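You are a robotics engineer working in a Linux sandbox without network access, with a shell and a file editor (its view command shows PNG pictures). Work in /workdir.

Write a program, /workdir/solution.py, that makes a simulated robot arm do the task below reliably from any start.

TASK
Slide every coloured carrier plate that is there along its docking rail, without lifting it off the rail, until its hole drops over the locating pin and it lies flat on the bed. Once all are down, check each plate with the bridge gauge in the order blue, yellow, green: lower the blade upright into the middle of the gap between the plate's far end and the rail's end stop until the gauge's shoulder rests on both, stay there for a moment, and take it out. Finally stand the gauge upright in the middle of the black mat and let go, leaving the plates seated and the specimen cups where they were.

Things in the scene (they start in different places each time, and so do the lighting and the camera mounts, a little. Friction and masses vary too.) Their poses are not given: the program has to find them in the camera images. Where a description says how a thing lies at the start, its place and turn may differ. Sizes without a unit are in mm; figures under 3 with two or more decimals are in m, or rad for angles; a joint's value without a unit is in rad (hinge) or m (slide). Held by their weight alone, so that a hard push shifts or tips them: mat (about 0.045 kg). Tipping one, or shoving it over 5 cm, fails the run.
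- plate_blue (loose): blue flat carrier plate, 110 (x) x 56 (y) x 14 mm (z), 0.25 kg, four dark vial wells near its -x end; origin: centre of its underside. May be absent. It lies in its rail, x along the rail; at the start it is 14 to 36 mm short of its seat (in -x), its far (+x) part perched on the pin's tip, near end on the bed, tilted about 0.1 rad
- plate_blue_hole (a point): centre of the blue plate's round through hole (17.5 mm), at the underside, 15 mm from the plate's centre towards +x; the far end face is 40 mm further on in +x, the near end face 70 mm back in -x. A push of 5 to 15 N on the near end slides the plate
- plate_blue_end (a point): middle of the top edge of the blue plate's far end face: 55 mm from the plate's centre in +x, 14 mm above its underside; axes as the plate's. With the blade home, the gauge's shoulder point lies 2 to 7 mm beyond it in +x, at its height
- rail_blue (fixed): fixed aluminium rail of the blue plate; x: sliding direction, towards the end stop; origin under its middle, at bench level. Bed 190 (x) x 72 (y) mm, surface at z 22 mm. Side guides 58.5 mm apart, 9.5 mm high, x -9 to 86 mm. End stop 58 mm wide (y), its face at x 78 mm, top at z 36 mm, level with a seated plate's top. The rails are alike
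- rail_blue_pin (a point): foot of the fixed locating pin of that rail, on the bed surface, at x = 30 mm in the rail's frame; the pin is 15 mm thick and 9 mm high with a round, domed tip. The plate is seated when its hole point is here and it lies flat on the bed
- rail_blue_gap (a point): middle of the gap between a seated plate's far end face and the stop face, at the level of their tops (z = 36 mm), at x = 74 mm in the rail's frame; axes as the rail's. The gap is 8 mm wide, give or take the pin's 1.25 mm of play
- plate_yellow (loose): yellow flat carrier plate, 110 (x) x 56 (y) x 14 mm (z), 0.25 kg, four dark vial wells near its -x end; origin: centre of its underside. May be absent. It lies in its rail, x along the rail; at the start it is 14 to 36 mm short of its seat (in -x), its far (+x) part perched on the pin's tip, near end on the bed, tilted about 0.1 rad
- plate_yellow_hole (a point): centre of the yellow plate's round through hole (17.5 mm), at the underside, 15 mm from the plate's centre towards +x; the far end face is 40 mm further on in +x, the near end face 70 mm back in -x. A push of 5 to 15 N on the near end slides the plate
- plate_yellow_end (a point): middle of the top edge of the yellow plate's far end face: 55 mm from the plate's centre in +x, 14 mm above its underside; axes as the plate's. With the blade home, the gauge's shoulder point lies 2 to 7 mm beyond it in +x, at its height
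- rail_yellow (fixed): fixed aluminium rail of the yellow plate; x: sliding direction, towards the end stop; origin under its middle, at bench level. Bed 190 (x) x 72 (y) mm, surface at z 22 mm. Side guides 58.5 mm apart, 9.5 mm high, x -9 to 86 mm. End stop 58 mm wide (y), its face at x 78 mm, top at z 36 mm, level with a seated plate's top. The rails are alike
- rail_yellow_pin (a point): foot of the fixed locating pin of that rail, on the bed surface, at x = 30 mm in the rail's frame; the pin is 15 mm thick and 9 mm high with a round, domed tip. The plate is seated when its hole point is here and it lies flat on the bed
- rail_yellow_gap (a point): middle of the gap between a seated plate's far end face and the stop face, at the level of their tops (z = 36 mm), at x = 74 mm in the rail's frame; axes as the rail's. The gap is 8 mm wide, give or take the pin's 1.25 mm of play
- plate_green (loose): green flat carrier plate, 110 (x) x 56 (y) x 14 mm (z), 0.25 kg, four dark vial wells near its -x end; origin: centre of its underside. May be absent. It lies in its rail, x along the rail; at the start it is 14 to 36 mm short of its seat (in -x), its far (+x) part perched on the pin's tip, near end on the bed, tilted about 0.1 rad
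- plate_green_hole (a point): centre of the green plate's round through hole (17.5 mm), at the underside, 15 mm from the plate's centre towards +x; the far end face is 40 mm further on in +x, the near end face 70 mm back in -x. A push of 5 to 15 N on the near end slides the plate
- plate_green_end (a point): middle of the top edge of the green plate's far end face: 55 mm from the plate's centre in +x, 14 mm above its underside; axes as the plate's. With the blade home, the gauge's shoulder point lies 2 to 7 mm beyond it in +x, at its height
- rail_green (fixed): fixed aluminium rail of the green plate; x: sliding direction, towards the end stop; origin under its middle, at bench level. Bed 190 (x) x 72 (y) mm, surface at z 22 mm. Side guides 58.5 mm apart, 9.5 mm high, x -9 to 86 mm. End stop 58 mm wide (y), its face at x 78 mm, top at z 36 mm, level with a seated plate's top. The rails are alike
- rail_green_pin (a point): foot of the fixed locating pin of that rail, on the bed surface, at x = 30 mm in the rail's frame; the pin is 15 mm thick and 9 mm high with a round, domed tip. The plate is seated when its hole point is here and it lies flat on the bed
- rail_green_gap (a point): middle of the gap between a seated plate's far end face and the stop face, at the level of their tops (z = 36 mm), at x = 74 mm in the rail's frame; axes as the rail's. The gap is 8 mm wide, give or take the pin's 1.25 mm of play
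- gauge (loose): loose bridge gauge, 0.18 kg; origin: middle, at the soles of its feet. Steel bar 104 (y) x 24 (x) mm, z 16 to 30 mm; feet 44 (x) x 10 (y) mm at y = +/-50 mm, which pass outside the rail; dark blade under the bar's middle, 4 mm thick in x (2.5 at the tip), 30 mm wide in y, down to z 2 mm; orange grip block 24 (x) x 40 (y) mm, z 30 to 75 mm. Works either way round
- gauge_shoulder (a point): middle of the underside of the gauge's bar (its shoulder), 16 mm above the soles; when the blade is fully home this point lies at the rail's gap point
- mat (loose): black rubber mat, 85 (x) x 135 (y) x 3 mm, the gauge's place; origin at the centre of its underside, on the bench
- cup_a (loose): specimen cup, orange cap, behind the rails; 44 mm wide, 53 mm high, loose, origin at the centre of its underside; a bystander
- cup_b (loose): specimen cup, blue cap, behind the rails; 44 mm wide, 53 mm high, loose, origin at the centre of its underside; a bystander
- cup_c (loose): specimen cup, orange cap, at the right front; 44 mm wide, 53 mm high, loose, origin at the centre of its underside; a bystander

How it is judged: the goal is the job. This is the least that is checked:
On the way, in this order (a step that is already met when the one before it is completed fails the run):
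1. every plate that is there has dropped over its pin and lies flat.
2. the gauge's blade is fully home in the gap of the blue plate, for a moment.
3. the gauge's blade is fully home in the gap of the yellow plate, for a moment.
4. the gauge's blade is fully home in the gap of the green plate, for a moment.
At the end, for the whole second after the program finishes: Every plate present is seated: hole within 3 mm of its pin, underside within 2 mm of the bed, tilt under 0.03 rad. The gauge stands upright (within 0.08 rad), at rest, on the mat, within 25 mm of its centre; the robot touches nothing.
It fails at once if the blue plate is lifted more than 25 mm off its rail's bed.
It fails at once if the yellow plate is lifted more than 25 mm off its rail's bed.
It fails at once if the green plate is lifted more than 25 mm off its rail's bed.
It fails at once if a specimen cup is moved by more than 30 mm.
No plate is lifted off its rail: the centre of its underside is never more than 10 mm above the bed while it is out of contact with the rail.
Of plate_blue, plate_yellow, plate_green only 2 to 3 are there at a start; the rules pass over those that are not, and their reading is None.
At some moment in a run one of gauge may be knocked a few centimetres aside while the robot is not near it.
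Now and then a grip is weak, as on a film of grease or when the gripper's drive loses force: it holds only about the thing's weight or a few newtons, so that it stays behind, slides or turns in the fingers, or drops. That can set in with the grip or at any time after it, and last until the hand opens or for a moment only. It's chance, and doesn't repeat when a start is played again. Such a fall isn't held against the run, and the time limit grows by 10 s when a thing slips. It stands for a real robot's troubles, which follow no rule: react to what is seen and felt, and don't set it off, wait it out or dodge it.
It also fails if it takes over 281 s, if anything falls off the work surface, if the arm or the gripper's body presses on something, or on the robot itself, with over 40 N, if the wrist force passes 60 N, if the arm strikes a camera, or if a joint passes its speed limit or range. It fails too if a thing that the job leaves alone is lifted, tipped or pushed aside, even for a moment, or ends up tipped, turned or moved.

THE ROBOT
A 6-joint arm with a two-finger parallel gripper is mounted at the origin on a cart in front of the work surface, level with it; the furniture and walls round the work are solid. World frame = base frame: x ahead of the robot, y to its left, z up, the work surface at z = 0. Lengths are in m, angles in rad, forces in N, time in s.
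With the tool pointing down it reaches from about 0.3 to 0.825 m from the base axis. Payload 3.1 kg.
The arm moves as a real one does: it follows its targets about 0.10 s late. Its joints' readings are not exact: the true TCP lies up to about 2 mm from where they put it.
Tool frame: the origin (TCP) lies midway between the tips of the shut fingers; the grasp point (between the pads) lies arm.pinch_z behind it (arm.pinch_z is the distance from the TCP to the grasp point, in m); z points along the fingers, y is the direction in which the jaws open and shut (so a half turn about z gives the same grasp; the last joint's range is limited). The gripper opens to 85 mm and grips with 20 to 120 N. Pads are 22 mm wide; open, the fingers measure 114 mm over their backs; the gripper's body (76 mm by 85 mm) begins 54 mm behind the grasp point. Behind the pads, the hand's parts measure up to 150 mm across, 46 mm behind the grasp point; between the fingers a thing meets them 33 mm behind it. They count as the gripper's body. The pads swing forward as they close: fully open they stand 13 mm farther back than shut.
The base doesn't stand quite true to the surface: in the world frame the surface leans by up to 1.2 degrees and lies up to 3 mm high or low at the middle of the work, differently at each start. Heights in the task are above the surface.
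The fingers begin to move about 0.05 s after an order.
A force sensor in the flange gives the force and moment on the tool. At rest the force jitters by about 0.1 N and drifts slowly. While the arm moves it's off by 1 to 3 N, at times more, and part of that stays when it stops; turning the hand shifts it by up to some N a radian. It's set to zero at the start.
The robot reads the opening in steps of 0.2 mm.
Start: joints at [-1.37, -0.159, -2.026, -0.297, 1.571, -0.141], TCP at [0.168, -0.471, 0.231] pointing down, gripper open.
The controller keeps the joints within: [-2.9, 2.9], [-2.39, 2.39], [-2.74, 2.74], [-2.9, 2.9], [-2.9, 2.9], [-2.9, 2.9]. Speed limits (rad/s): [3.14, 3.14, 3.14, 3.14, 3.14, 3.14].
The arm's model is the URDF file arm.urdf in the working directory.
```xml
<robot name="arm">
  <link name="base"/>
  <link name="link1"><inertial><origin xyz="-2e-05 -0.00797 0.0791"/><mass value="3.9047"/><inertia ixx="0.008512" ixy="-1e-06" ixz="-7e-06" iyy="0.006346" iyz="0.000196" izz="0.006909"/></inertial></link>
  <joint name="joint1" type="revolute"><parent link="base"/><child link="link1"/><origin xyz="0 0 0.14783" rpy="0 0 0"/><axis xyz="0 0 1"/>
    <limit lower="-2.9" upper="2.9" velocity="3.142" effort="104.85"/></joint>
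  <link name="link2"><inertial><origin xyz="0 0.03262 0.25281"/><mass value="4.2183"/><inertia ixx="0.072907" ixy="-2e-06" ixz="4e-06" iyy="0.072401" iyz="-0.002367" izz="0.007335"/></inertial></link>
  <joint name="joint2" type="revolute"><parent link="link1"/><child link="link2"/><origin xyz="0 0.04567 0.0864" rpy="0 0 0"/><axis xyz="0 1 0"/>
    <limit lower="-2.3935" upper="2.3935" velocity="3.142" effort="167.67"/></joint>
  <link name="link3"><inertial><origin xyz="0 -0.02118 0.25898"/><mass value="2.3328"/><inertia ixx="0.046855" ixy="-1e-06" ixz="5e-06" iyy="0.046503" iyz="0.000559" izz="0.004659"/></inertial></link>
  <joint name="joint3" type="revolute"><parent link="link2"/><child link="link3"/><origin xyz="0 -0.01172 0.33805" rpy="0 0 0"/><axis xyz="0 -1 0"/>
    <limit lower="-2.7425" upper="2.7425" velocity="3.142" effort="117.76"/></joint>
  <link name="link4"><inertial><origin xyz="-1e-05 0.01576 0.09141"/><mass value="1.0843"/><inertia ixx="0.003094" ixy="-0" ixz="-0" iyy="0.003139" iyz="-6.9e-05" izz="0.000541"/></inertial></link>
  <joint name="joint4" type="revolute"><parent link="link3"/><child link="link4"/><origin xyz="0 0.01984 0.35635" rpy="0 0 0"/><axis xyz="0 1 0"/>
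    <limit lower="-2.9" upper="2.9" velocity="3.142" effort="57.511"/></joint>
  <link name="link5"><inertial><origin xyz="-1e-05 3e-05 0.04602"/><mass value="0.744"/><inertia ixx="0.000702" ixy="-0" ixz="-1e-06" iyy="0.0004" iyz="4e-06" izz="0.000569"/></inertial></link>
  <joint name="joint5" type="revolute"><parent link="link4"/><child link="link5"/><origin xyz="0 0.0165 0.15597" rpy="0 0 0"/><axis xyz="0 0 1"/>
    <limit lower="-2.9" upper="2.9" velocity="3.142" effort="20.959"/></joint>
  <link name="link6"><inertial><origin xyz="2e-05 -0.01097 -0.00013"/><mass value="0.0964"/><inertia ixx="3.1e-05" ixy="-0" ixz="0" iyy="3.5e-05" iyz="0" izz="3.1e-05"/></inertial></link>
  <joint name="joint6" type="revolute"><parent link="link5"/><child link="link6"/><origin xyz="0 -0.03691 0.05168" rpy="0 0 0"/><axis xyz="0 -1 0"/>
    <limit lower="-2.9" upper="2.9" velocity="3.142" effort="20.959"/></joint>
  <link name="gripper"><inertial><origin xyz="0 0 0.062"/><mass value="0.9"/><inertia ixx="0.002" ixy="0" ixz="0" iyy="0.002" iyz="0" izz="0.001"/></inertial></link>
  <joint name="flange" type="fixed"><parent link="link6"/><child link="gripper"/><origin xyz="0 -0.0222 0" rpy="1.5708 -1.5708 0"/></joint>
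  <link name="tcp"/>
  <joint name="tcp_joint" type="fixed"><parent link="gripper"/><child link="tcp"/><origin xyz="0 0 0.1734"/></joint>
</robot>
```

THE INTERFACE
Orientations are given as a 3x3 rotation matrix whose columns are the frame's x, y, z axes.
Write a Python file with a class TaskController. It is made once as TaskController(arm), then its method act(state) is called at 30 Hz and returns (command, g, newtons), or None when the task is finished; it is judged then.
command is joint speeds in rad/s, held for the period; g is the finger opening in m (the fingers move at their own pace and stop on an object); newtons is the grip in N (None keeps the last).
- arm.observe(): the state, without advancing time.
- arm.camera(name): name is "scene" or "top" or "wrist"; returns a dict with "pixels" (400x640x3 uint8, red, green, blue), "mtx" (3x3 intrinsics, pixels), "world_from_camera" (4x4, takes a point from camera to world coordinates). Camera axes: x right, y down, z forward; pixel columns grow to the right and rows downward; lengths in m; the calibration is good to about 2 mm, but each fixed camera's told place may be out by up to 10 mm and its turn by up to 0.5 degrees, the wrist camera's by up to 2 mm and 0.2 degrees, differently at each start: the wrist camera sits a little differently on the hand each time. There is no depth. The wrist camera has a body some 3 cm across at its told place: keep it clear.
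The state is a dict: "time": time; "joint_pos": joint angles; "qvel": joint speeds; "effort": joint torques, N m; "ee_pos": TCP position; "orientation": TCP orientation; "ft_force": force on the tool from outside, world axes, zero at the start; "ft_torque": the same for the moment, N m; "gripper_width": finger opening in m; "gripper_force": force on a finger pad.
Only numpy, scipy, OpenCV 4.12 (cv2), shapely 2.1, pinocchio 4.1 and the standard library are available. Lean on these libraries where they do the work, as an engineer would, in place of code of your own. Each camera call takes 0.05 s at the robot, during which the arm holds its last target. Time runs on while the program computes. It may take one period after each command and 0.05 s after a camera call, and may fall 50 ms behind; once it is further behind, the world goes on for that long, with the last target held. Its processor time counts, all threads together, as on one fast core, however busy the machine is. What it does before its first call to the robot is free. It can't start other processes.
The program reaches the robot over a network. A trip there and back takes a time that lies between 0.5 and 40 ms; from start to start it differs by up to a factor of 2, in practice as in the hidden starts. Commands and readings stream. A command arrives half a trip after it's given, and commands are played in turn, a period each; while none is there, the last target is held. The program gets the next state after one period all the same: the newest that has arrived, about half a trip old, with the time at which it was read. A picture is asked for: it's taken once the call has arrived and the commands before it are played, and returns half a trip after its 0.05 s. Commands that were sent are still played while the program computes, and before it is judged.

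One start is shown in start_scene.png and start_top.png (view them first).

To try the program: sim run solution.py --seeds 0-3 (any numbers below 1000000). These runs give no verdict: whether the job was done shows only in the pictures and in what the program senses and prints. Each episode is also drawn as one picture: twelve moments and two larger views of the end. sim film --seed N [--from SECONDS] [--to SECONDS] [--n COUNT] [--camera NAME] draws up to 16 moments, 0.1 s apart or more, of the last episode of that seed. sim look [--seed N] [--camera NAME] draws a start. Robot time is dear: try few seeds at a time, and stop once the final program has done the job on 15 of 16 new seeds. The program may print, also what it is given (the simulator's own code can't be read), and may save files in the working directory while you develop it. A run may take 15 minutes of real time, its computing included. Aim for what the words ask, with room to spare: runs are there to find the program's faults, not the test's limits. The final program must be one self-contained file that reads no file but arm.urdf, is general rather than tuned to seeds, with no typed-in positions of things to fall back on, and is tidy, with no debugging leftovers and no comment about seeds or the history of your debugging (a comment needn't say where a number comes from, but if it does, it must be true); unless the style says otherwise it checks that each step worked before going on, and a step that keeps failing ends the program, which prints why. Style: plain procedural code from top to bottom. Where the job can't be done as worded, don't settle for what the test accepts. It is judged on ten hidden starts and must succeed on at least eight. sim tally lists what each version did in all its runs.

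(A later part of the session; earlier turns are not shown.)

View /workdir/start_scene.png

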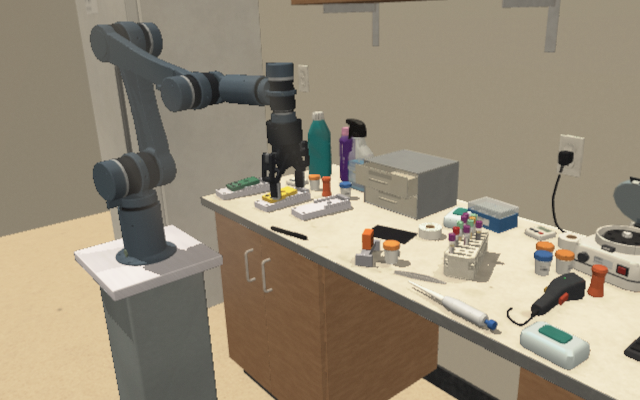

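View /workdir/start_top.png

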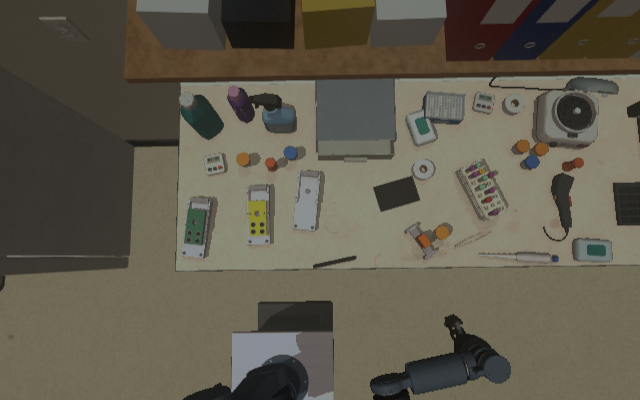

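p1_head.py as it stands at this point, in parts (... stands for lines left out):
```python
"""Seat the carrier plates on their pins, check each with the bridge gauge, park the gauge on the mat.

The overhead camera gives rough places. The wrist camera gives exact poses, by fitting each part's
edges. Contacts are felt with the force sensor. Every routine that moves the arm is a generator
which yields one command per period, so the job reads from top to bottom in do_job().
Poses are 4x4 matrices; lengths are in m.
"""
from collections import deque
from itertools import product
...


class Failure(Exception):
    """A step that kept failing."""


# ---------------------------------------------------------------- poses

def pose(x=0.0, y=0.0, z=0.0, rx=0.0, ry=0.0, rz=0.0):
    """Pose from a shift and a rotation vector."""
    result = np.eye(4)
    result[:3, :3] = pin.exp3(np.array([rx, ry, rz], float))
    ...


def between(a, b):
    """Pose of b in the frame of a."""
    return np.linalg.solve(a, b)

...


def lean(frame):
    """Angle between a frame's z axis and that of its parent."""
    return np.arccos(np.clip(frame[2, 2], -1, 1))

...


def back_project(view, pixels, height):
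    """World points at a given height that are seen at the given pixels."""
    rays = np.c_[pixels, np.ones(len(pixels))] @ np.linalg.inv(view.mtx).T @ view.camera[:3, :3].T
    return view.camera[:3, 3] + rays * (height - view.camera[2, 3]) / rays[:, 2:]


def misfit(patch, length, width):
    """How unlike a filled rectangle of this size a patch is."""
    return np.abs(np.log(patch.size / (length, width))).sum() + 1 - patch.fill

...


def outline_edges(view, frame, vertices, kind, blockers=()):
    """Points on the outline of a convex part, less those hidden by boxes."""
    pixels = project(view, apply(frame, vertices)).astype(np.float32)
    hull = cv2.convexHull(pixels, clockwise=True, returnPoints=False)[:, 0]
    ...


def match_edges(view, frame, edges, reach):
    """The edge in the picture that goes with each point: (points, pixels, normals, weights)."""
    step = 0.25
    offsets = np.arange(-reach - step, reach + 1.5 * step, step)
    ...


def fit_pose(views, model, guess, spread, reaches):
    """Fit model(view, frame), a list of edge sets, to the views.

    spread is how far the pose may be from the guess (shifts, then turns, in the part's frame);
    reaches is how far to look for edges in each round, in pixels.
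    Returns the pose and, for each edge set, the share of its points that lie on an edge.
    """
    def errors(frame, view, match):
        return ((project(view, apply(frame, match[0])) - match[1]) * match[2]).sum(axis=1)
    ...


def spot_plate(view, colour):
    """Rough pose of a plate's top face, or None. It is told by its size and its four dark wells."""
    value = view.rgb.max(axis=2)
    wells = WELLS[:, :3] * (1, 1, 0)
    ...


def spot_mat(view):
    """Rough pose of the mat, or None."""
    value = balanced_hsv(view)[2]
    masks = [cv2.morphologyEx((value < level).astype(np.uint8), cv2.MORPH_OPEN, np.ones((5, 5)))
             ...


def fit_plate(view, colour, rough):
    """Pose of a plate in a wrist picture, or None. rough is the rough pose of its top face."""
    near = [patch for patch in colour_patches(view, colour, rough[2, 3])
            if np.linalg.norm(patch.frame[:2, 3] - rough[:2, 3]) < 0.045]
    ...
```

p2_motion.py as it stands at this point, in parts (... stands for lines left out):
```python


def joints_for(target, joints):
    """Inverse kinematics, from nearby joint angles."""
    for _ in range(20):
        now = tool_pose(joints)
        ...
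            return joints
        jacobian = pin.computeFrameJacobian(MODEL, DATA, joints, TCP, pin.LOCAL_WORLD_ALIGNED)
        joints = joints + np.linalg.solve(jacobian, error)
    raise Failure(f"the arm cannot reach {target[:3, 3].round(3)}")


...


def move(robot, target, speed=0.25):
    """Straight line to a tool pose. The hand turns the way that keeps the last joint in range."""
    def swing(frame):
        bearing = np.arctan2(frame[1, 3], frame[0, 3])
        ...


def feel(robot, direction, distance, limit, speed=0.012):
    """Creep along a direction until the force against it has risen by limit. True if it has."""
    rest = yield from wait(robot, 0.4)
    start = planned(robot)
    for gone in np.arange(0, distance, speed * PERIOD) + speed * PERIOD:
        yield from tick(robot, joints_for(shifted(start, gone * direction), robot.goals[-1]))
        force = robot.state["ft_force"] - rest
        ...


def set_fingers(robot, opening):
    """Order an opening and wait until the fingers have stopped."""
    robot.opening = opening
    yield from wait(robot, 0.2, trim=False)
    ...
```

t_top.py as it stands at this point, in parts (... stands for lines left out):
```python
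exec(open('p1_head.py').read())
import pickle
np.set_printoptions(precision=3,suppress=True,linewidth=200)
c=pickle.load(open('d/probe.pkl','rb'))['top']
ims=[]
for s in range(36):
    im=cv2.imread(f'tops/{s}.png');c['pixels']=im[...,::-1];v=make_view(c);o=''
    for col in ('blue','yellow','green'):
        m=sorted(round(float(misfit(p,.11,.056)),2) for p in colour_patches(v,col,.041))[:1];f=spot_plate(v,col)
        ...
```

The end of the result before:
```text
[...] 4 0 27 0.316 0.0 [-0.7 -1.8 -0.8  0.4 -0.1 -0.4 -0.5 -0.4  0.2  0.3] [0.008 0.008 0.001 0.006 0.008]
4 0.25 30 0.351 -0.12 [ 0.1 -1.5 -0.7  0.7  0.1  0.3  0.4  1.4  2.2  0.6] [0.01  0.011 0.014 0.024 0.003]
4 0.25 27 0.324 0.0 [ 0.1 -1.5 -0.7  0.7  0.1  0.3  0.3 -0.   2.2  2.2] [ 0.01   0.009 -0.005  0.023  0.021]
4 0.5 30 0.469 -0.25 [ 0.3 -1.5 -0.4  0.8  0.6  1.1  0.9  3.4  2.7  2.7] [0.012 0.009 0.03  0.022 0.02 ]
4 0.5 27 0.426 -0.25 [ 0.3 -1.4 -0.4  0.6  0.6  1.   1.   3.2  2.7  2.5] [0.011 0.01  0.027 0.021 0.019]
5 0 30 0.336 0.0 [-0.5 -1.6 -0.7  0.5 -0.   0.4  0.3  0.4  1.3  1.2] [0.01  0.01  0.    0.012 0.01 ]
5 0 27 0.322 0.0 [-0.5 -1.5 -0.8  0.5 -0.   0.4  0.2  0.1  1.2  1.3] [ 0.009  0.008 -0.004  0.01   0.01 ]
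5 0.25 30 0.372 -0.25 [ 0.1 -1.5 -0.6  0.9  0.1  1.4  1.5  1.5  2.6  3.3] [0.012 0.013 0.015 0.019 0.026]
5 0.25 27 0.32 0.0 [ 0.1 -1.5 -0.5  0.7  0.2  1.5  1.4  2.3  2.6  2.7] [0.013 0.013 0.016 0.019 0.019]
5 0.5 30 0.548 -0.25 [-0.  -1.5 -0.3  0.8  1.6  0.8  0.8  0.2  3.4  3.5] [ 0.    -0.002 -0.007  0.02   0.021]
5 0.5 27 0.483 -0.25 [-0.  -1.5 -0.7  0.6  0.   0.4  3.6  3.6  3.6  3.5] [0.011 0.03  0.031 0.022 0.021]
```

```bash
cd /workdir; cat > solution.py <<'E'
"""Seat the carrier plates on their pins, check each with the bridge gauge, park the gauge on the mat.

The overhead camera gives rough places. The wrist camera gives exact poses, by fitting each part's
edges. Contacts are felt with the force sensor. Every routine that moves the arm is a generator
that yields one command per period, so the job reads from top to bottom in do_job().
Poses are 4x4 matrices; lengths are in m.
"""
from itertools import product
from types import SimpleNamespace

import cv2
import numpy as np
import pinocchio as pin
from scipy.ndimage import map_coordinates
from scipy.optimize import least_squares

cv2.setNumThreads(1)

MM = 1e-3
PERIOD = 1 / 30
ORDER = ("blue", "yellow", "green")

# Rail, in its own frame. The screws (x, y, z, radius) were measured in wrist pictures.
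BED_Z = 22 * MM
TOP_Z = 36 * MM
STOP_X = 78 * MM
SEAT_X = 15 * MM                # of a seated plate's centre
PLAY = 1.25 * MM
GUIDE_SCREWS = np.array([(x, y, 31.6, 1.8) for x in (3.9, 70) for y in (-32.6, 32.6)]) * MM
BED_SCREWS = np.array([(-85.6, y, 22.2, 4.8) for y in (-27.1, 27.1)]) * MM

# Plate, in its own frame. The wells were measured in wrist pictures.
PLATE_BOX = np.array([(-55, -28, 0), (55, 28, 14)]) * MM
WELLS = np.array([(x, y, 14.2, 6.6) for x in (-42.1, -20.1) for y in (-14, 14)]) * MM

# Gauge, in its own frame: the grip block, then the bar and the two feet.
SHOULDER_Z = 16 * MM
BLADE_DEPTH = 14 * MM
BLOCK_BOX = np.array([(-12, -20, 30), (12, 20, 75)]) * MM
BLOCK_CENTRE = BLOCK_BOX.mean(axis=0)
BLOCK_ROUNDING = 4 * MM
STEEL_BOXES = np.array([[(-12, -45, 16), (12, 45, 30)],
                        [(-22, -55, 0), (22, -45, 30)],
                        [(-22, 45, 0), (22, 55, 30)]]) * MM

MAT_BOX = np.array([(-42.5, -67.5, 0), (42.5, 67.5, 3)]) * MM

# Per colour: hue range in degrees, and the mix of red, green and blue in which it stands out.
HUES = {"blue": (195, 245), "yellow": (38, 72), "green": (85, 195), "orange": (8, 50)}
MIXES = {"blue": (-1, 0, 1), "yellow": (0.5, 0.5, -1), "green": (-1, 1, 0), "orange": (1, 0, -1)}
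BENCH_TINT = np.array([1.0, 0.96, 0.89], np.float32)

FINGER_HALF_WIDTH = 11 * MM
GRIP_Z = 48 * MM                # of the fingertips above the gauge's soles
GRIP_NEWTONS = 60.0
OPEN = 42 * MM                  # enough for the block, and slim beside a cup
CLEAR_Z = 0.095                 # what hangs lowest passes over rails, cups and vials at this height
LOOK_Z = 0.135                  # fingertips clear a gauge that stands on a rail


class Failure(Exception):
    """A step that kept failing."""


# ---------------------------------------------------------------- poses

def pose(x=0.0, y=0.0, z=0.0, rx=0.0, ry=0.0, rz=0.0):
    """Pose from a shift and a rotation vector."""
    result = np.eye(4)
    result[:3, :3] = pin.exp3(np.array([rx, ry, rz], float))
    result[:3, 3] = x, y, z
    return result


def between(a, b):
    """Pose of b in the frame of a."""
    return np.linalg.solve(a, b)


def apply(frame, points):
    return np.asarray(points) @ frame[:3, :3].T + frame[:3, 3]


def shifted(frame, shift):
    return pose(*shift) @ frame


def heading(frame):
    return np.arctan2(frame[1, 0], frame[0, 0])


def bearing(frame):
    return np.arctan2(frame[1, 3], frame[0, 3])


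def wrap(angle):
    return (angle + np.pi) % (2 * np.pi) - np.pi


def lean(frame):
    """Angle between a frame's z axis and that of its parent."""
    return np.arccos(np.clip(frame[2, 2], -1, 1))


def level_frame(bench, point, yaw):
    """Frame at a point, parallel to the bench and turned by yaw."""
    frame = bench @ pose(rz=yaw - heading(bench))
    frame[:3, 3] = point
    return frame


# ---------------------------------------------------------------- pictures

def take_view(robot, name):
    shot = robot.arm.camera(name)
    return SimpleNamespace(rgb=shot["pixels"].astype(np.float32), mtx=shot["mtx"],
                           camera=shot["world_from_camera"])


def project(view, points):
    rays = (points - view.camera[:3, 3]) @ view.camera[:3, :3] @ view.mtx.T
    return rays[:, :2] / rays[:, 2:]


def back_project(view, pixels, height):
    """World points at a given height that are seen at the given pixels."""
    rays = np.c_[pixels, np.ones(len(pixels))] @ np.linalg.inv(view.mtx).T @ view.camera[:3, :3].T
    return view.camera[:3, 3] + rays * (height - view.camera[2, 3]) / rays[:, 2:]


def balanced_hsv(view):
    """Hue, saturation and value, white-balanced on the lightest part of the picture: the bench."""
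    sample = view.rgb[::4, ::4].reshape(-1, 3)
    light = sample.min(axis=1)
    bench = np.median(sample[light >= np.percentile(light, 75)], axis=0)
    return cv2.split(cv2.cvtColor(view.rgb / bench * BENCH_TINT, cv2.COLOR_RGB2HSV))


def patches(view, mask, height):
    """The patches of a mask within reach, each with its rectangle at a given height (x: long side)."""
    found = []
    for contour in cv2.findContours(mask.astype(np.uint8), cv2.RETR_EXTERNAL, cv2.CHAIN_APPROX_NONE)[0]:
        if cv2.contourArea(contour) < 30:
            continue
        hull = cv2.convexHull(contour)[:, 0].astype(np.float32)
        outline = (back_project(view, hull, height)[:, :2] / MM).astype(np.float32)
        (x, y), (length, width), angle = cv2.minAreaRect(outline)
        if length < width:
            length, width, angle = width, length, angle + 90
        if 0.25 < np.hypot(x, y) * MM < 0.8:
            found.append(SimpleNamespace(
                frame=pose(x * MM, y * MM, height, rz=np.radians(angle)), hull=hull,
                size=np.array([length, width]) * MM, fill=cv2.contourArea(outline) / (length * width)))
    return found


def colour_patches(view, colour, height):
    """Patches of a colour, cut out at several saturations so that one of the cuts suits the lighting."""
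    hue, saturation, value = balanced_hsv(view)
    low, high = HUES[colour]
    mask = (hue > low) & (hue < high) & (value > 0.15)
    levels = (0.45, 0.6) if colour == "orange" else (0.15, 0.22, 0.32, 0.45)
    return [patch for level in levels for patch in patches(view, mask & (saturation > level), height)]


def misfit(patch, length, width):
    """How unlike a filled rectangle of this size a patch is."""
    return np.abs(np.log(patch.size / (length, width))).sum() + 1 - patch.fill


def apart(a, b):
    """Level distance between two frames."""
    return np.linalg.norm(a[:2, 3] - b[:2, 3])


# ---------------------------------------------------------------- edge fitting
# An edge set is (points, tangents, kind), in a part's frame. Seen from the camera, the tangents run
# anticlockwise round the feature. The kind is a colour, "dark" (darker inside) or "any".

def corners(box, rounding=0.0):
    """Vertices of a box, whose edges may be rounded."""
    points = np.array(list(product(*(box + [[rounding], [-rounding]]).T)))
    if not rounding:
        return points
    ball = np.array([d for d in product((-2, -1, 0, 1, 2), repeat=3) if np.abs(d).max() == 2])
    return (points[:, None] + rounding * ball / np.linalg.norm(ball, axis=1)[:, None]).reshape(-1, 3)


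def disc_edges(discs, count=16):
    angles = np.arange(count) * 2 * np.pi / count
    radial = np.c_[np.cos(angles), np.sin(angles), np.zeros(count)]
    points = np.vstack([disc[:3] + disc[3] * radial for disc in discs])
    return points, np.tile(np.cross([0, 0, 1], radial), (len(discs), 1)), "dark"


def outline_edges(view, frame, vertices, kind, blockers=()):
    """Points on the outline of a convex part, less those hidden by boxes."""
    pixels = project(view, apply(frame, vertices)).astype(np.float32)
    hull = cv2.convexHull(pixels, clockwise=True, returnPoints=False)[:, 0]
    points, tangents = [np.empty((0, 3))], [np.empty((0, 3))]
    for a, b in zip(hull, np.roll(hull, -1)):
        count = int(min(np.linalg.norm(pixels[b] - pixels[a]) / 4, 60))
        side = vertices[b] - vertices[a]
        if count > 1:
            points.append(vertices[a] + np.linspace(0, 1, count + 1)[1:-1, None] * side)
            tangents.append(np.tile(side / np.linalg.norm(side), (count - 1, 1)))
    points, tangents = np.vstack(points), np.vstack(tangents)
    sight = between(frame, view.camera)[:3, 3] - points
    seen = np.ones(len(points), bool)
    for box in blockers:
        crossings = (box[:, None] - points) / (sight + 1e-12)
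        enter, leave = crossings.min(axis=0).max(axis=1), crossings.max(axis=0).min(axis=1)
        seen &= np.maximum(enter, 0) > leave
    return points[seen], tangents[seen], kind


def edge_contrasts(view, frame, edges, offsets):
    """For the edge points in the picture: points, pixels, normals, and contrast along each normal."""
    points, tangents, kind = edges
    pixels = project(view, apply(frame, points))
    along = project(view, apply(frame, points + 0.1 * MM * tangents)) - pixels
    normals = along[:, ::-1] * (-1, 1) / np.linalg.norm(along, axis=1)[:, None]
    inside = ((pixels > 3) & (pixels < np.array(view.rgb.shape[1::-1]) - 4)).all(axis=1)
    points, pixels, normals = points[inside], pixels[inside], normals[inside]
    if not len(points):
        return points, pixels, normals, np.empty((0, len(offsets)))
    line = pixels[:, None] + offsets[:, None] * normals[:, None]
    inner, outer = (cv2.remap(view.rgb, (line + side * normals[:, None]).astype(np.float32), None,
                              cv2.INTER_CUBIC) for side in (-0.75, 0.75))
    if kind == "dark":
        contrast = (outer - inner).mean(axis=2)
    elif kind == "any":
        contrast = np.abs(outer - inner).max(axis=2)
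    else:
        contrast = (inner - outer) @ np.array(MIXES[kind], float)
    return points, pixels, normals, contrast


def match_edges(view, frame, edges, reach):
    """The edge in the picture that goes with each point: (points, pixels, normals, weights)."""
    step = 0.2
    offsets = np.arange(-reach - step, reach + 1.5 * step, step)
    points, pixels, normals, contrast = edge_contrasts(view, frame, edges, offsets)
    middle = contrast[:, 1:-1]
    peaks = (middle >= contrast[:, :-2]) & (middle > contrast[:, 2:]) & (middle > 5)
    merit = peaks * np.minimum(middle, 40) * np.exp(-(offsets[1:-1] / reach) ** 2)
    rows, best = np.arange(len(points)), merit.argmax(axis=1)
    weights = peaks[rows, best] * np.clip(middle[rows, best] / 12, 0, 1)
    return points, pixels + offsets[1 + best, None] * normals, normals, weights


def fit_pose(views, model, guess, shift_mm, turn, reaches):
    """Fit model(view, frame), a list of edge sets, to the views.

    shift_mm and turn say how far the pose may be from the guess, along and about the part's axes;
    reaches is how far to look for edges in each round, in pixels.
    Returns the pose and, for each edge set, the share of its points that lie on an edge.
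    """
    def errors(frame, view, match):
        return ((project(view, apply(frame, match[0])) - match[1]) * match[2]).sum(axis=1)

    def residuals(change):
        frame = guess @ pose(*(change * spread))
        error = np.concatenate([errors(frame, view, match) for view, match in pairs])
        return np.r_[weights * error / np.hypot(1, error / (0.3 * reach)), change]

    spread = np.r_[np.broadcast_to(shift_mm, 3) * MM, np.broadcast_to(turn, 3)]
    change, frame = np.zeros(6), guess
    for reach in reaches:
        pairs = [(view, match_edges(view, frame, edges, reach)) for view in views
                 for edges in model(view, frame)]
        weights = np.concatenate([match[3] for _, match in pairs])
        change = least_squares(residuals, change, max_nfev=8, ftol=1e-3).x
        frame = guess @ pose(*(change * spread))
    hits = [(np.abs(errors(frame, view, match)) < 0.9) & (match[3] > 0) for view, match in pairs]
    sets = len(hits) // len(views)
    hits = [np.concatenate(hits[i::sets]) for i in range(sets)]
    return frame, np.array([hit.sum() / max(len(hit), 10) for hit in hits])


# ---------------------------------------------------------------- plates, rails and mat in the pictures

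def plate_model(colour):
    return lambda view, frame: [outline_edges(view, frame, corners(PLATE_BOX), colour), disc_edges(WELLS)]


def rail_model(view, frame):
    return [disc_edges(GUIDE_SCREWS), disc_edges(BED_SCREWS)]


def mat_model(view, frame):
    return [outline_edges(view, frame, corners(MAT_BOX), "dark")]


def spot_plate(view, colour):
    """Rough pose of a plate's top face, or None. It is told by its size and its four dark wells."""
    value = view.rgb.max(axis=2)
    wells = WELLS[:, :3] * (1, 1, 0)

    def darkness(top):
        well, plain = (map_coordinates(value, project(view, apply(top, spots)).T[::-1], order=1)
                       for spots in (wells, wells * (-1, 1, 0)))
        return 1 - well.max() / max(np.median(plain), 1)

    tops = [patch.frame @ pose(rz=turn) for patch in colour_patches(view, colour, TOP_Z + 5 * MM)
            if misfit(patch, 0.110, 0.056) < 0.3 for turn in (0, np.pi)]
    best = max(tops, key=darkness, default=None)
    return best if best is not None and darkness(best) > 0.25 else None


def fit_plate(view, colour, rough):
    """Pose of a plate in a wrist picture, or None. rough is the rough pose of its top face."""
    near = [patch for patch in colour_patches(view, colour, rough[2, 3]) if apart(patch.frame, rough) < 0.045]
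    if not near:
        return None
    top = min(near, key=lambda patch: misfit(patch, 0.110, 0.056)).frame
    if top[:3, 0] @ rough[:3, 0] < 0:
        top = top @ pose(rz=np.pi)
    plate, support = fit_pose([view], plate_model(colour), top @ pose(z=-PLATE_BOX[1, 2]),
                              10, (0.03, 0.1, 0.1), (10, 6, 4, 2, 2))
    return plate if support.min() > 0.6 else None


def fit_rail(view, plate):
    """Pose of the rail under a plate, or None. The search covers all the travel and play the plate has."""
    under = pose(*apply(plate, (PLATE_BOX[0, 0], 0, 0)), rz=heading(plate)) @ pose(z=-BED_Z)
    tries = [under @ pose(x * MM + 0.03, y * MM, rz=turn) @ pose(-0.03)
             for x in range(36, 82) for y in (-1.2, 0, 1.2) for turn in (-0.02, 0, 0.02)]
    screws = disc_edges(np.vstack([GUIDE_SCREWS, BED_SCREWS]), 8)
    tries.sort(key=lambda frame: -edge_contrasts(view, frame, screws, np.zeros(1))[3].clip(-25, 25).sum())
    rail, support = max((fit_pose([view], rail_model, guess, 5, 0.02, (3, 2, 1.5, 1.5)) for guess in tries[:4]),
                        key=lambda fit: fit[1] @ (2, 1))
    return rail if support[0] > 0.6 else None


def fit_bench(rails):
    """Frame of the plane on which the rails stand."""
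    points = np.vstack([apply(rail, corners(np.array([(-0.085, -0.03, 0), (0.07, 0.03, 0)]))) for rail in rails])
    slope_x, slope_y, height = np.linalg.lstsq(np.c_[points[:, :2], np.ones(len(points))], points[:, 2])[0]
    return pose(z=height, rx=slope_y, ry=-slope_x)


def spot_mat(view):
    """Rough pose of the mat, or None."""
    value = balanced_hsv(view)[2]
    masks = [cv2.morphologyEx((value < level).astype(np.uint8), cv2.MORPH_OPEN, np.ones((5, 5)))
             for level in (0.2, 0.3, 0.4, 0.5, 0.6, 0.7)]
    candidates = [patch for mask in masks for patch in patches(view, mask, 0.0)]
    best = min(candidates, key=lambda patch: misfit(patch, 0.135, 0.085), default=None)
    if best is None or misfit(best, 0.135, 0.085) > 0.4:
        return None
    return best.frame @ pose(rz=np.pi / 2)


# ---------------------------------------------------------------- the gauge in the pictures

BLOCK_CORNERS = corners(BLOCK_BOX, BLOCK_ROUNDING)


def gauge_model(view, frame):
    margin = np.array([[-0.3], [0.3]]) * MM
    steel = [outline_edges(view, frame, corners(box), "any", [BLOCK_BOX, *(np.delete(STEEL_BOXES, i, 0) + margin)])
             for i, box in enumerate(STEEL_BOXES)]
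    return [outline_edges(view, frame, BLOCK_CORNERS, "orange", STEEL_BOXES - margin),
            (np.vstack([part[0] for part in steel]), np.vstack([part[1] for part in steel]), "any")]


def spot_blocks(view, near=None):
    """Orange patches that might be the gauge's block, the likeliest first."""
    def doubt(patch):
        return misfit(patch, 0.042, 0.025) + (0 if near is None else apart(patch.frame, near) / 0.1)

    found = []
    for patch in sorted(colour_patches(view, "orange", 0.06), key=doubt):
        if misfit(patch, 0.042, 0.025) < 1.5 and all(apart(patch.frame, other.frame) > 0.012 for other in found):
            found.append(patch)
    return found


def match_block(view, patch, turn):
    """The gauge, turned as given and placed to cover a patch: (overlap over union, pose)."""
    area = cv2.contourArea(patch.hull)
    centre = np.array(patch.frame[:3, 3])
    for _ in range(3):
        frame = pose(*centre) @ turn @ pose(*-BLOCK_CENTRE)
        hull = cv2.convexHull(project(view, apply(frame, BLOCK_CORNERS)).astype(np.float32))[:, 0]
        miss = (patch.hull.min(axis=0) + patch.hull.max(axis=0) - hull.min(axis=0) - hull.max(axis=0)) / 2
        depth = (view.camera[2, 3] - centre[2]) * np.sqrt(cv2.contourArea(hull) / area)
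        centre = back_project(view, project(view, centre[None]) + miss, view.camera[2, 3] - depth)[0]
    overlap = cv2.intersectConvexConvex(hull, patch.hull)[0]
    return overlap / (area + cv2.contourArea(hull) - overlap), frame


def fit_gauge(views, patch):
    """Pose of the loose gauge whose block is a patch of the first view, or None.

    It is tried upright first; if that fits poorly, also leaning, lying on its side and on its end.
    """
    upright = [pose()]
    toppled = [pose(rx=0.45), pose(ry=0.45), pose(ry=1.0), pose(ry=1.7), pose(rx=1.0), pose(rx=np.pi / 2)]
    best, support = None, np.zeros(2)
    for tilts in (upright, toppled):
        for tilt in tilts:
            matches = [match_block(views[0], patch, pose(rz=yaw) @ tilt)
                       for yaw in np.arange(0, np.pi if tilts is upright else 2 * np.pi, np.pi / 12)]
            for _, guess in sorted(matches, key=lambda match: -match[0])[:3]:
                guess = fit_pose(views[:1], gauge_model, guess, 10, 0.15, (8, 5))[0]
                fit = fit_pose(views, gauge_model, guess, 15, 0.2, (10, 6, 4, 2, 2))
                if fit[1].sum() > support.sum():
                    best, support = fit
        if support[0] > 0.75 and support[1] > 0.65:
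            break
    return best if support[0] > 0.6 and support[1] > 0.45 else None


def fit_held(view, tool, held, turn=0.1):
    """Pose of the gauge in the tool's frame, or None. Between the pads it can only slide and roll."""
    pads = between(held, pose(z=-0.012))[:3, 3]
    for slips in ([(0, 0)], product((0.008, 0, -0.008, -0.016), (-0.4, -0.2, 0, 0.2, 0.4))):
        guesses = [tool @ held @ pose(z=drop) @ pose(*pads, rx=roll) @ pose(*-pads) for drop, roll in slips]
        gauge, support = max((fit_pose([view], gauge_model, guess, (2, 5, 5), (turn, 0.004, 0.004), (8, 5, 3, 2, 2))
                              for guess in guesses), key=lambda fit: fit[1].sum())
        if support[0] > 0.7 and support[1] > 0.3:
            return between(tool, gauge)
    return None


# ---------------------------------------------------------------- moving the arm

MODEL = pin.buildModelFromUrdf("arm.urdf")
DATA = MODEL.createData()
TCP = MODEL.getFrameId("tcp")
DOWN = pose(rx=np.pi)                                   # the tool pointing down in a level frame
GRIP = pose(z=GRIP_Z, rz=-np.pi / 2) @ DOWN             # the tool in the gauge's frame, jaws across x


def tool_pose(joints):
    pin.framesForwardKinematics(MODEL, DATA, joints)
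    return DATA.oMf[TCP].homogeneous.copy()


def joints_for(target, joints):
    """Inverse kinematics, from nearby joint angles."""
    for _ in range(20):
        now = tool_pose(joints)
        error = np.r_[target[:3, 3] - now[:3, 3], pin.log3(target[:3, :3] @ now[:3, :3].T)]
        if np.abs(error).max() < 1e-6 and (np.abs(joints) < MODEL.upperPositionLimit - 0.02).all():
            return joints
        jacobian = pin.computeFrameJacobian(MODEL, DATA, joints, TCP, pin.LOCAL_WORLD_ALIGNED)
        joints = joints + np.linalg.solve(jacobian, error)
    raise Failure(f"the arm cannot reach {target[:3, 3].round(3)}")


def planned(robot):
    return tool_pose(robot.goal)


def measured(robot):
    return tool_pose(robot.state["joint_pos"])


def fingers_empty(robot):
    return robot.state["gripper_width"] < 18 * MM


def go_to(robot, joints):
    """Order joint angles: one period, or more if that would be too fast. Notes where a held gauge is."""
    count = int(np.abs(joints - robot.goal).max() / PERIOD / 2.2) + 1
    speeds = (joints - robot.goal) / PERIOD / count
    robot.goal = joints
    for _ in range(count):
        yield speeds, robot.opening, GRIP_NEWTONS
    if robot.held is not None and not fingers_empty(robot):
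        robot.gauge_place = measured(robot)


def wait(robot, seconds):
    """Stand still; returns the mean force over the last part of the time."""
    forces = []
    for _ in range(round(seconds / PERIOD)):
        yield from go_to(robot, robot.goal)
        forces.append(robot.state["ft_force"])
    return np.mean(forces[-5:], axis=0)


def settle(robot, share=0.5):
    """Come to rest in free air, and take up a share of the offset between orders and readings."""
    yield from wait(robot, 0.5)
    robot.goal = robot.goal + share * (robot.state["joint_pos"] - robot.goal)


def look(robot):
    yield from settle(robot)
    return take_view(robot, "wrist")


def move(robot, target, speed=0.22):
    """Straight line to a tool pose. The hand turns the way that keeps the last joint in range."""
    start = planned(robot)
    yaws = [bearing(frame) + wrap(heading(frame) - bearing(frame)) for frame in (start, target)]
    shift, turn = target[:3, 3] - start[:3, 3], yaws[1] - yaws[0]
    tilt = pin.log3(between(pose(rz=turn) @ start, target)[:3, :3])
    distance, angle = np.linalg.norm(shift), abs(turn) + 2 * np.linalg.norm(tilt)
    count = int(max(distance / speed, 2.4 * np.sqrt(distance), angle, np.sqrt(angle), 0.2) / PERIOD)
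    for s in np.linspace(0, 1, count + 1)[1:]:
        s = s ** 3 * (10 - 15 * s + 6 * s * s)
        frame = pose(rz=s * turn) @ start @ pose(0, 0, 0, *(s * tilt))
        frame[:3, 3] = start[:3, 3] + s * shift
        yield from go_to(robot, joints_for(frame, robot.goal))


def travel(robot, target, height):
    """To a tool pose: up, across at no less than a given height, and down."""
    start = planned(robot)
    if start[2, 3] < height - 2 * MM:
        yield from move(robot, shifted(start, (0, 0, height - start[2, 3])))
    if target[2, 3] < height - 2 * MM:
        yield from move(robot, shifted(target, (0, 0, height - target[2, 3])))
    yield from move(robot, target)


def creep(robot, direction, distance, limit, speed=0.012, guide=None):
    """Creep along a direction until the force against it has risen by limit. True if it has.

    guide is (point, normal) of a plane in which the measured TCP is kept, against joint friction.
    """
    rest = yield from wait(robot, 0.4)
    start, trim = planned(robot), np.zeros(3)
    for gone in np.arange(0, distance, speed * PERIOD) + speed * PERIOD:
        if guide is not None and gone > 0.4 * speed:
            point, normal = guide
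            trim -= 2.5 * PERIOD * normal * ((robot.state["ee_pos"] - point) @ normal)
            trim = trim.clip(-3 * MM, 3 * MM)
        yield from go_to(robot, joints_for(shifted(start, gone * direction + trim), robot.goal))
        force = robot.state["ft_force"] - rest
        if -force @ direction > limit or np.linalg.norm(force) > limit + 10:
            return True
    return False


def set_fingers(robot, opening):
    """Order an opening and wait until the fingers have stopped."""
    robot.opening = opening
    yield from wait(robot, 0.2)
    for _ in range(20):
        before = robot.state["gripper_width"]
        yield from wait(robot, 0.13)
        if abs(robot.state["gripper_width"] - before) < 0.3 * MM:
            break


def camera_over(robot, place, height, yaw):
    """Tool pose, pointing down, that has the wrist camera above a frame's origin."""
    x, y, _ = robot.camera_mount[:3, 3]
    return pose(*place[:2, 3], height, rz=yaw) @ DOWN @ pose(-x, -y)


def handy(frame, grip):
    """Of a frame and its half turn, the one for which the tool at grip leaves the last joint room."""
    return min((frame, frame @ pose(rz=np.pi)),
               key=lambda way: abs(wrap(heading(way @ grip) - bearing(way) + np.pi / 4)))


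# ---------------------------------------------------------------- seating a plate

def survey_plate(robot, colour, rough):
    """Poses of a rail and of its plate, from a wrist picture taken over them."""
    for x, height in ((0.012, 0.095), (-0.015, 0.11), (0.035, 0.125)):
        yield from travel(robot, camera_over(robot, rough @ pose(x), height, heading(rough) - np.pi / 2), CLEAR_Z)
        view = yield from look(robot)
        plate = fit_plate(view, colour, rough)
        rail = None if plate is None else fit_rail(view, plate)
        if rail is not None:
            return view, rail, plate
    raise Failure(f"cannot make out the {colour} plate and its rail")


def push_plate(robot, rail, plate, newtons):
    """Feel for the bed behind a plate, then slide the plate along until the pin stops it."""
    near_end = apply(between(rail, plate), (PLATE_BOX[0, 0], 0, PLATE_BOX[1, 2]))[0]
    to_go = SEAT_X + PLAY + PLATE_BOX[0, 0] - near_end
    standoff = 6 * MM
    along, up = rail[:3, 0], rail[:3, 2]
    robot.opening = 0.0
    yield from travel(robot, rail @ pose(near_end - standoff - FINGER_HALF_WIDTH, 0, BED_Z + 0.02) @ DOWN, 0.08)
    yield from creep(robot, -up, 13 * MM, 6, speed=0.025)
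    yield from creep(robot, -up, 14 * MM, 4, speed=0.007)
    height = between(rail, measured(robot))[2, 3] - BED_Z
    yield from move(robot, shifted(measured(robot), 5 * MM * up))
    if abs(height) < 6 * MM:
        guide = planned(robot)[:3, 3], up
        if not (yield from creep(robot, along, standoff + to_go - 5 * MM, 18, guide=guide)):
            yield from creep(robot, along, 11 * MM, newtons, speed=0.005, guide=guide)
    yield from move(robot, shifted(planned(robot), -6 * MM * along))


def seat_plate(robot, colour, rough):
    """Push a plate until it is seen to be seated. Returns the poses of its rail and of itself."""
    for newtons in (6, 12, 18, None):
        view, rail, plate = yield from survey_plate(robot, colour, rough)
        in_rail = between(rail, plate)
        if abs(in_rail[0, 3] - SEAT_X) < PLAY + 1.2 * MM and abs(in_rail[2, 0]) < 0.025:
            flat = rail @ pose(*in_rail[:2, 3], BED_Z, rz=heading(in_rail))
            return rail, fit_pose([view], plate_model(colour), flat, (2, 2, 0.05), (0.001, 0.001, 0.02), (2, 2))[0]
        if newtons is not None:
            yield from push_plate(robot, rail, plate, newtons)
            rough = rail @ pose(SEAT_X, 0, TOP_Z)
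    raise Failure(f"the {colour} plate does not drop over its pin")


def gap_frame(bench, rail, plate):
    """Frame in the middle of the gap between a seated plate and the stop, level with their tops."""
    end = apply(between(rail, plate), (PLATE_BOX[1, 0], 0, 0))[0]
    yaw = heading(rail) + heading(between(rail, plate)) / 2
    return level_frame(bench, apply(rail, ((end + STOP_X) / 2, 0, TOP_Z)), yaw)


# ---------------------------------------------------------------- finding and taking the gauge

def survey_gauge(robot, place):
    """Pose of the gauge from two wrist pictures taken over a place, or None; and those pictures."""
    views = []
    for x in (0.01, -0.05):
        yield from travel(robot, camera_over(robot, shifted(place, (x, -0.02, 0)), LOOK_Z, -np.pi / 2), LOOK_Z)
        views.append((yield from look(robot)))
    blocks = spot_blocks(views[0], place)
    return (fit_gauge(views, blocks[0]) if blocks else None), views


def find_gauge(robot):
    """Pose of the loose gauge. Looks where it last was, then asks the overhead camera."""
    places = [robot.gauge_place]
    for _ in range(3):
        for place in places:
            yield from travel(robot, camera_over(robot, shifted(place, (-0.02, -0.02, 0)), 0.19, -np.pi / 2), LOOK_Z)
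            view = yield from look(robot)
            for block in spot_blocks(view, place)[:2]:
                gauge, _ = yield from survey_gauge(robot, block.frame)
                if gauge is not None:
                    robot.gauge_place = gauge @ pose(*BLOCK_CENTRE)
                    return gauge
        yield from travel(robot, robot.home, robot.home[2, 3])
        yield from settle(robot)
        places = [block.frame for block in spot_blocks(take_view(robot, "top"))[:2]]
    raise Failure("cannot find the gauge")


def close_on(robot, tool, opening):
    """Come in along the fingers to a tool pose and close. True if something is between the pads."""
    robot.opening = opening
    yield from travel(robot, tool @ pose(z=-0.04), LOOK_Z)
    yield from settle(robot)
    if (yield from creep(robot, tool[:3, 2], 0.04, 6, speed=0.025)):
        yield from move(robot, measured(robot) @ pose(z=-2 * MM))
    yield from wait(robot, 0.2)
    yield from set_fingers(robot, 0.0)
    return not fingers_empty(robot)


def let_go(robot, opening=OPEN):
    """Open the fingers and draw them back."""
    robot.held = None
    yield from set_fingers(robot, opening)
    yield from move(robot, planned(robot) @ pose(z=-0.04))


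def set_down(robot, drop):
    """Lower the held gauge, by drop at the most, until it stands; take the load off it and let go."""
    if (yield from creep(robot, np.array([0, 0, -1.0]), drop, 4)):
        yield from move(robot, measured(robot))
    yield from let_go(robot, robot.state["gripper_width"] + 18 * MM)


def carry(robot, target):
    """Take the held gauge to a pose, over the top of everything on the bench."""
    hang = np.linalg.norm(robot.held[:3, 3])
    yield from travel(robot, target @ np.linalg.inv(robot.held), CLEAR_Z + hang)


def stand_up(robot, gauge, mat):
    """Pick up a toppled gauge with the hand tilted halfway, and stand it on the mat."""
    up = gauge[2, :3]
    if abs(up[0]) > abs(up[1]):
        tip, jaws, opening = pose(ry=np.arctan2(up[0], up[2]) / 2), 0.0, OPEN + 16 * MM
    else:
        tip, jaws, opening = pose(rx=-np.arctan2(up[1], up[2]) / 2), np.pi / 2, OPEN
    tool = handy(gauge @ pose(*BLOCK_CENTRE) @ tip @ pose(rz=jaws), DOWN) @ DOWN
    if (yield from close_on(robot, tool, opening)):
        robot.held = between(measured(robot), gauge)
        yield from move(robot, shifted(planned(robot), (0, 0, 0.1)))
        yield from carry(robot, handy(mat @ pose(z=0.02), np.linalg.inv(robot.held)))
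        if not fingers_empty(robot):
            yield from set_down(robot, 0.025)
            return
    yield from let_go(robot, opening)


def grip_gauge(robot, bench, mat):
    """Find the gauge and close the fingers on its block. Sets robot.held if that worked."""
    robot.opening = OPEN
    gauge = yield from find_gauge(robot)
    tilt = lean(between(bench, gauge))
    if tilt > 0.65:
        print("the gauge has toppled: standing it up")
        yield from stand_up(robot, gauge, mat)
        return
    if tilt < 0.05:
        gauge = level_frame(bench, apply(gauge, BLOCK_CENTRE), heading(gauge)) @ pose(*-BLOCK_CENTRE)
    gauge = handy(gauge, GRIP)
    if (yield from close_on(robot, gauge @ GRIP, OPEN)):
        slide = between(gauge, measured(robot))[2, 3] - GRIP_Z
        robot.held = fit_held(take_view(robot, "wrist"), measured(robot), np.linalg.inv(GRIP) @ pose(z=-slide),
                              0.002 if tilt < 0.05 else 0.05)
    if robot.held is None:
        print("missed the gauge")
        yield from let_go(robot)


def check_grip(robot):
    """Look at the gauge in the fingers and update robot.held: "firm", "slipped" or "lost"."""
    view = take_view(robot, "wrist")
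    held = None if fingers_empty(robot) else fit_held(view, measured(robot), robot.held)
    if held is None:
        return "lost"
    change = between(robot.held, held)
    if np.linalg.norm(apply(change, BLOCK_CENTRE) - BLOCK_CENTRE) < 2.5 * MM and lean(change) < 0.04:
        return "firm"
    robot.held = held
    return "slipped"


def give_up_grip(robot):
    """After the gauge has gone from its place in the fingers: if it still hangs there, put it down first."""
    print("lost hold of the gauge")
    if fingers_empty(robot):
        yield from let_go(robot)
    else:
        yield from set_down(robot, planned(robot)[2, 3] - 0.03)


def lift_gauge(robot, bench, mat):
    """Have the gauge firmly in the fingers and just clear of what it stood on."""
    for _ in range(6):
        if robot.held is None:
            yield from grip_gauge(robot, bench, mat)
        if robot.held is None:
            continue
        rise = BLADE_DEPTH + 3 * MM
        yield from move(robot, shifted(planned(robot), (0, 0, rise)), speed=0.02)
        yield from wait(robot, 0.3)
        grip = check_grip(robot)
        if grip == "firm":
            return
        if grip == "lost":
            yield from give_up_grip(robot)
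        else:
            print("the gauge slipped: putting it back to grip it anew")
            yield from set_down(robot, rise)
    raise Failure("cannot get a firm grip on the gauge")


def hover(robot, target):
    """Carry the gauge to a pose, allowing for any slip on the way. False if it was lost."""
    for _ in range(3):
        yield from carry(robot, target) if apart(planned(robot), target) > 0.03 else \
            move(robot, target @ np.linalg.inv(robot.held))
        yield from settle(robot)
        grip = check_grip(robot)
        if grip == "lost":
            yield from give_up_grip(robot)
        if grip != "slipped":
            break
        print("the gauge slipped on the way")
    return robot.held is not None


# ---------------------------------------------------------------- checking a gap, parking the gauge

def lower_into_gap(robot, gap):
    """Lower the blade into a gap until the shoulder rests, and stay. True if it is seen to be home."""
    run_in = BLADE_DEPTH + 16 * MM
    home = gap @ pose(z=-SHOULDER_Z)
    if not (yield from hover(robot, home @ pose(z=run_in))):
        return False
    guide = (home @ np.linalg.inv(robot.held))[:3, 3], gap[:3, 0]
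    pressed = yield from creep(robot, -gap[:3, 2], run_in + 5 * MM, 5, speed=0.01, guide=guide)
    yield from wait(robot, 1.0)
    grip = check_grip(robot)
    if grip == "lost":
        yield from give_up_grip(robot)
        return False
    error = between(home, measured(robot) @ robot.held)
    is_home = (np.abs(error[:3, 3]) < np.array([2, 5, 2.5]) * MM).all() and lean(error) < 0.04
    if is_home and (grip == "slipped" or not pressed):
        print("the grip is weak: letting the gauge rest in the gap to grip it anew")
        yield from let_go(robot)
    return is_home


def check_gap(robot, colour, gap, bench, mat):
    for _ in range(4):
        yield from lift_gauge(robot, bench, mat)
        if (yield from lower_into_gap(robot, gap)):
            print(f"{colour} plate checked")
            return
    raise Failure(f"the blade does not go home in the gap of the {colour} plate")


def survey_mat(robot, bench, rough):
    """Frame in the middle of the mat's top, from a wrist picture."""
    for height in (0.16, 0.19):
        yield from travel(robot, camera_over(robot, shifted(rough, (0, -0.02, 0)), height, -np.pi / 2), LOOK_Z)
        view = yield from look(robot)
        seen = spot_mat(view)
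        if seen is not None and apart(seen, rough) < 0.06:
            rough = seen
        x, y, _ = between(bench, rough)[:3, 3]
        mat, support = fit_pose([view], mat_model, level_frame(bench, apply(bench, (x, y, 0)), heading(rough)),
                                (10, 10, 1), (0.001, 0.001, 0.1), (12, 8, 4, 2))
        if support[0] > 0.4:
            return mat @ pose(z=MAT_BOX[1, 2])
    raise Failure("cannot make out the mat")


def park_gauge(robot, bench, mat):
    """Stand the gauge in the middle of the mat, and see that it stands there."""
    for _ in range(4):
        yield from lift_gauge(robot, bench, mat)
        if (yield from hover(robot, handy(mat, GRIP) @ pose(z=0.015))):
            yield from set_down(robot, 0.021)
        gauge = yield from find_gauge(robot)
        mat = yield from survey_mat(robot, bench, mat)
        if apart(gauge, mat) < 10 * MM and lean(between(mat, gauge)) < 0.06:
            return
    raise Failure("the gauge does not stand in the middle of the mat")


# ---------------------------------------------------------------- the job

def do_job(robot):
    robot.goal = np.array(robot.state["joint_pos"])
    robot.home = measured(robot)
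    robot.camera_mount = between(robot.home, take_view(robot, "wrist").camera)

    view = take_view(robot, "top")
    spotted = {colour: spot_plate(view, colour) for colour in ORDER}
    plates = {colour: top for colour, top in spotted.items() if top is not None}
    mat, blocks = spot_mat(view), spot_blocks(view)
    if len(plates) < 2 or mat is None or not blocks:
        raise Failure("the overhead picture does not show two plates, the mat and the gauge")
    robot.gauge_place = blocks[0].frame

    nearest_first = sorted(plates, key=lambda colour: apart(plates[colour], robot.home))
    first = plates[nearest_first[0]]
    yield from move(robot, camera_over(robot, first, 0.17, heading(first) - np.pi / 2))
    yield from settle(robot, share=1.0)

    seated = {}
    for colour in nearest_first:
        seated[colour] = yield from seat_plate(robot, colour, plates[colour])
        print(f"{colour} plate seated")
    bench = fit_bench([rail for rail, _ in seated.values()])

    mat = yield from survey_mat(robot, bench, mat)
    for colour in plates:
        yield from check_gap(robot, colour, gap_frame(bench, *seated[colour]), bench, mat)

    yield from park_gauge(robot, bench, mat)
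    print("done: the gauge stands on the mat")


def run(robot):
    try:
        yield from do_job(robot)
    except Failure as reason:
        print(f"stopped: {reason}")


class TaskController:
    def __init__(self, arm):
        self.robot = SimpleNamespace(arm=arm, state=None, opening=0.0, held=None)
        self.commands = run(self.robot)

    def act(self, state):
        self.robot.state = state
        return next(self.commands, None)
E
cat > t_top.py <<'E'
exec(open('solution.py').read());exec(open('viz.py').read())
import pickle
c=pickle.load(open('d/probe.pkl','rb'))['top']
for s in range(36):
    im=cv2.imread(f'tops/{s}.png');v=SimpleNamespace(rgb=im[...,::-1].astype(np.float32),mtx=c['mtx'],camera=c['world_from_camera']);o=''
    H,S,V=balanced_hsv(v)
    for col in ('blue','yellow','green'):
        f=spot_plate(v,col)
        if f is None:o+=' '*28+'| ';continue
        u=project(v,apply(f,[(x,y,0) for x in(.035,.04,.045) for y in(-.015,0,.015)])).round().astype(int)
        o+=f'{col[0]} {heading(f):5.2f} y{f[1,3]:5.2f} H{np.median(H[u[:,1],u[:,0]]):4.0f} S{np.median(S[u[:,1],u[:,0]]):5.2f} | '
    m=spot_mat(v);g=spot_blocks(v);u=g[0].hull.mean(0).astype(int)
    print(s,o,m[:2,3].round(2),g[0].frame[:2,3].round(2),H[u[1],u[0]].round(),S[u[1],u[0]].round(2),[round(float(misfit(p,.042,.025)),2) for p in g[:2]])
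E
python t_top.py
cat > devtail.py <<'E'

# ---- development harness
import pickle, time as _t, os
exec(open('viz.py').read())
np.set_printoptions(precision=3,suppress=True,linewidth=200)
_V=[];_L=[];_R=[None];_pr=print
def print(*a): _pr(f"[{_R[0].state['time']:.1f}]",*a)
_tv=take_view
def take_view(robot,name):
    v=_tv(robot,name);_V.append(dict(rgb=v.rgb.astype(np.uint8),mtx=v.mtx,camera=v.camera,t=robot.state['time'],tool=measured(robot),held=robot.held,name=name));return v
_fp=fit_pose;_S=[]
def fit_pose(*a):
    r=_fp(*a);_S.append(r);return r
def _sup(T):
    return min(_S,key=lambda r:np.abs(r[0]-T).max())[1].round(2)
def _wrap(name,fn):
    f=globals()[name]
    def g(*a,**k):
        _S.clear();r=f(*a,**k);fn(r,*a);return r
    globals()[name]=g
_wrap('fit_plate',lambda r,*a:r is None and print('plate NONE',[s[1] for s in _S]))
_wrap('fit_rail',lambda r,v,p:print('rail',len(_V)-1,*(('NONE',[s[1] for s in _S]) if r is None else (sh(r),_sup(r),'plate',sh(between(r,p))))))
_wrap('fit_bench',lambda r,*a:print('bench',sh(r)))
_wrap('fit_gauge',lambda r,*a:print('gauge',len(_V)-1,len(_S),*(('NONE',max(_S,key=lambda s:s[1].sum())[1]) if r is None else (sh(r),_sup(r)))))
_wrap('fit_held',lambda r,v,t,*a:print('held',len(_V)-1,len(_S),*(('NONE',max(_S,key=lambda s:s[1].sum())[1]) if r is None else (sh(GRIP@r),_sup(t@r)))))
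_cr=creep
def creep(robot,d,dist,lim,**k):
    i=len(_L);p=measured(robot)[:3,3];r=yield from _cr(robot,d,dist,lim,**k)
    F=np.array([s['ft_force'] for s,_ in _L[i+8:]]);F=F-F[:4].mean(0);g=k.get('guide')
    if g is not None and abs(d[2])>.9:
        e=np.array([(s['ee_pos']-g[0])@g[1] for s,_ in _L[i+12:]])*1000
        print('  insert',r,'lat',e[::10].round(1),'Fx',(F@g[1])[-45::6].round(1))
    elif g is not None: print('  push',r,round((robot.state['ee_pos']-p)@d*1000,1),round(dist*1000,1),'F',(F@d)[::15].round(1))
    return r
_lg=lower_into_gap
def lower_into_gap(robot,gap):
    r=yield from _lg(robot,gap)
    if robot.held is not None: print('  home',r,sh(between(gap@pose(z=-SHOULDER_Z),measured(robot)@robot.held)))
    return r
_run=run
def run(robot):
    _R[0]=robot
    for c in _run(robot):
        _L.append((robot.state,robot.goal));yield c
    n=f"d/run_{int(_t.time()*1000)%10**8}_{os.getpid()}_{int(_V[1]['camera'][0,3]*1e5)}.pkl";pickle.dump((_V,_L),open(n,'wb'));print(n)
E
cat solution.py devtail.py > dev.py; sim run dev.py --seeds 4
```

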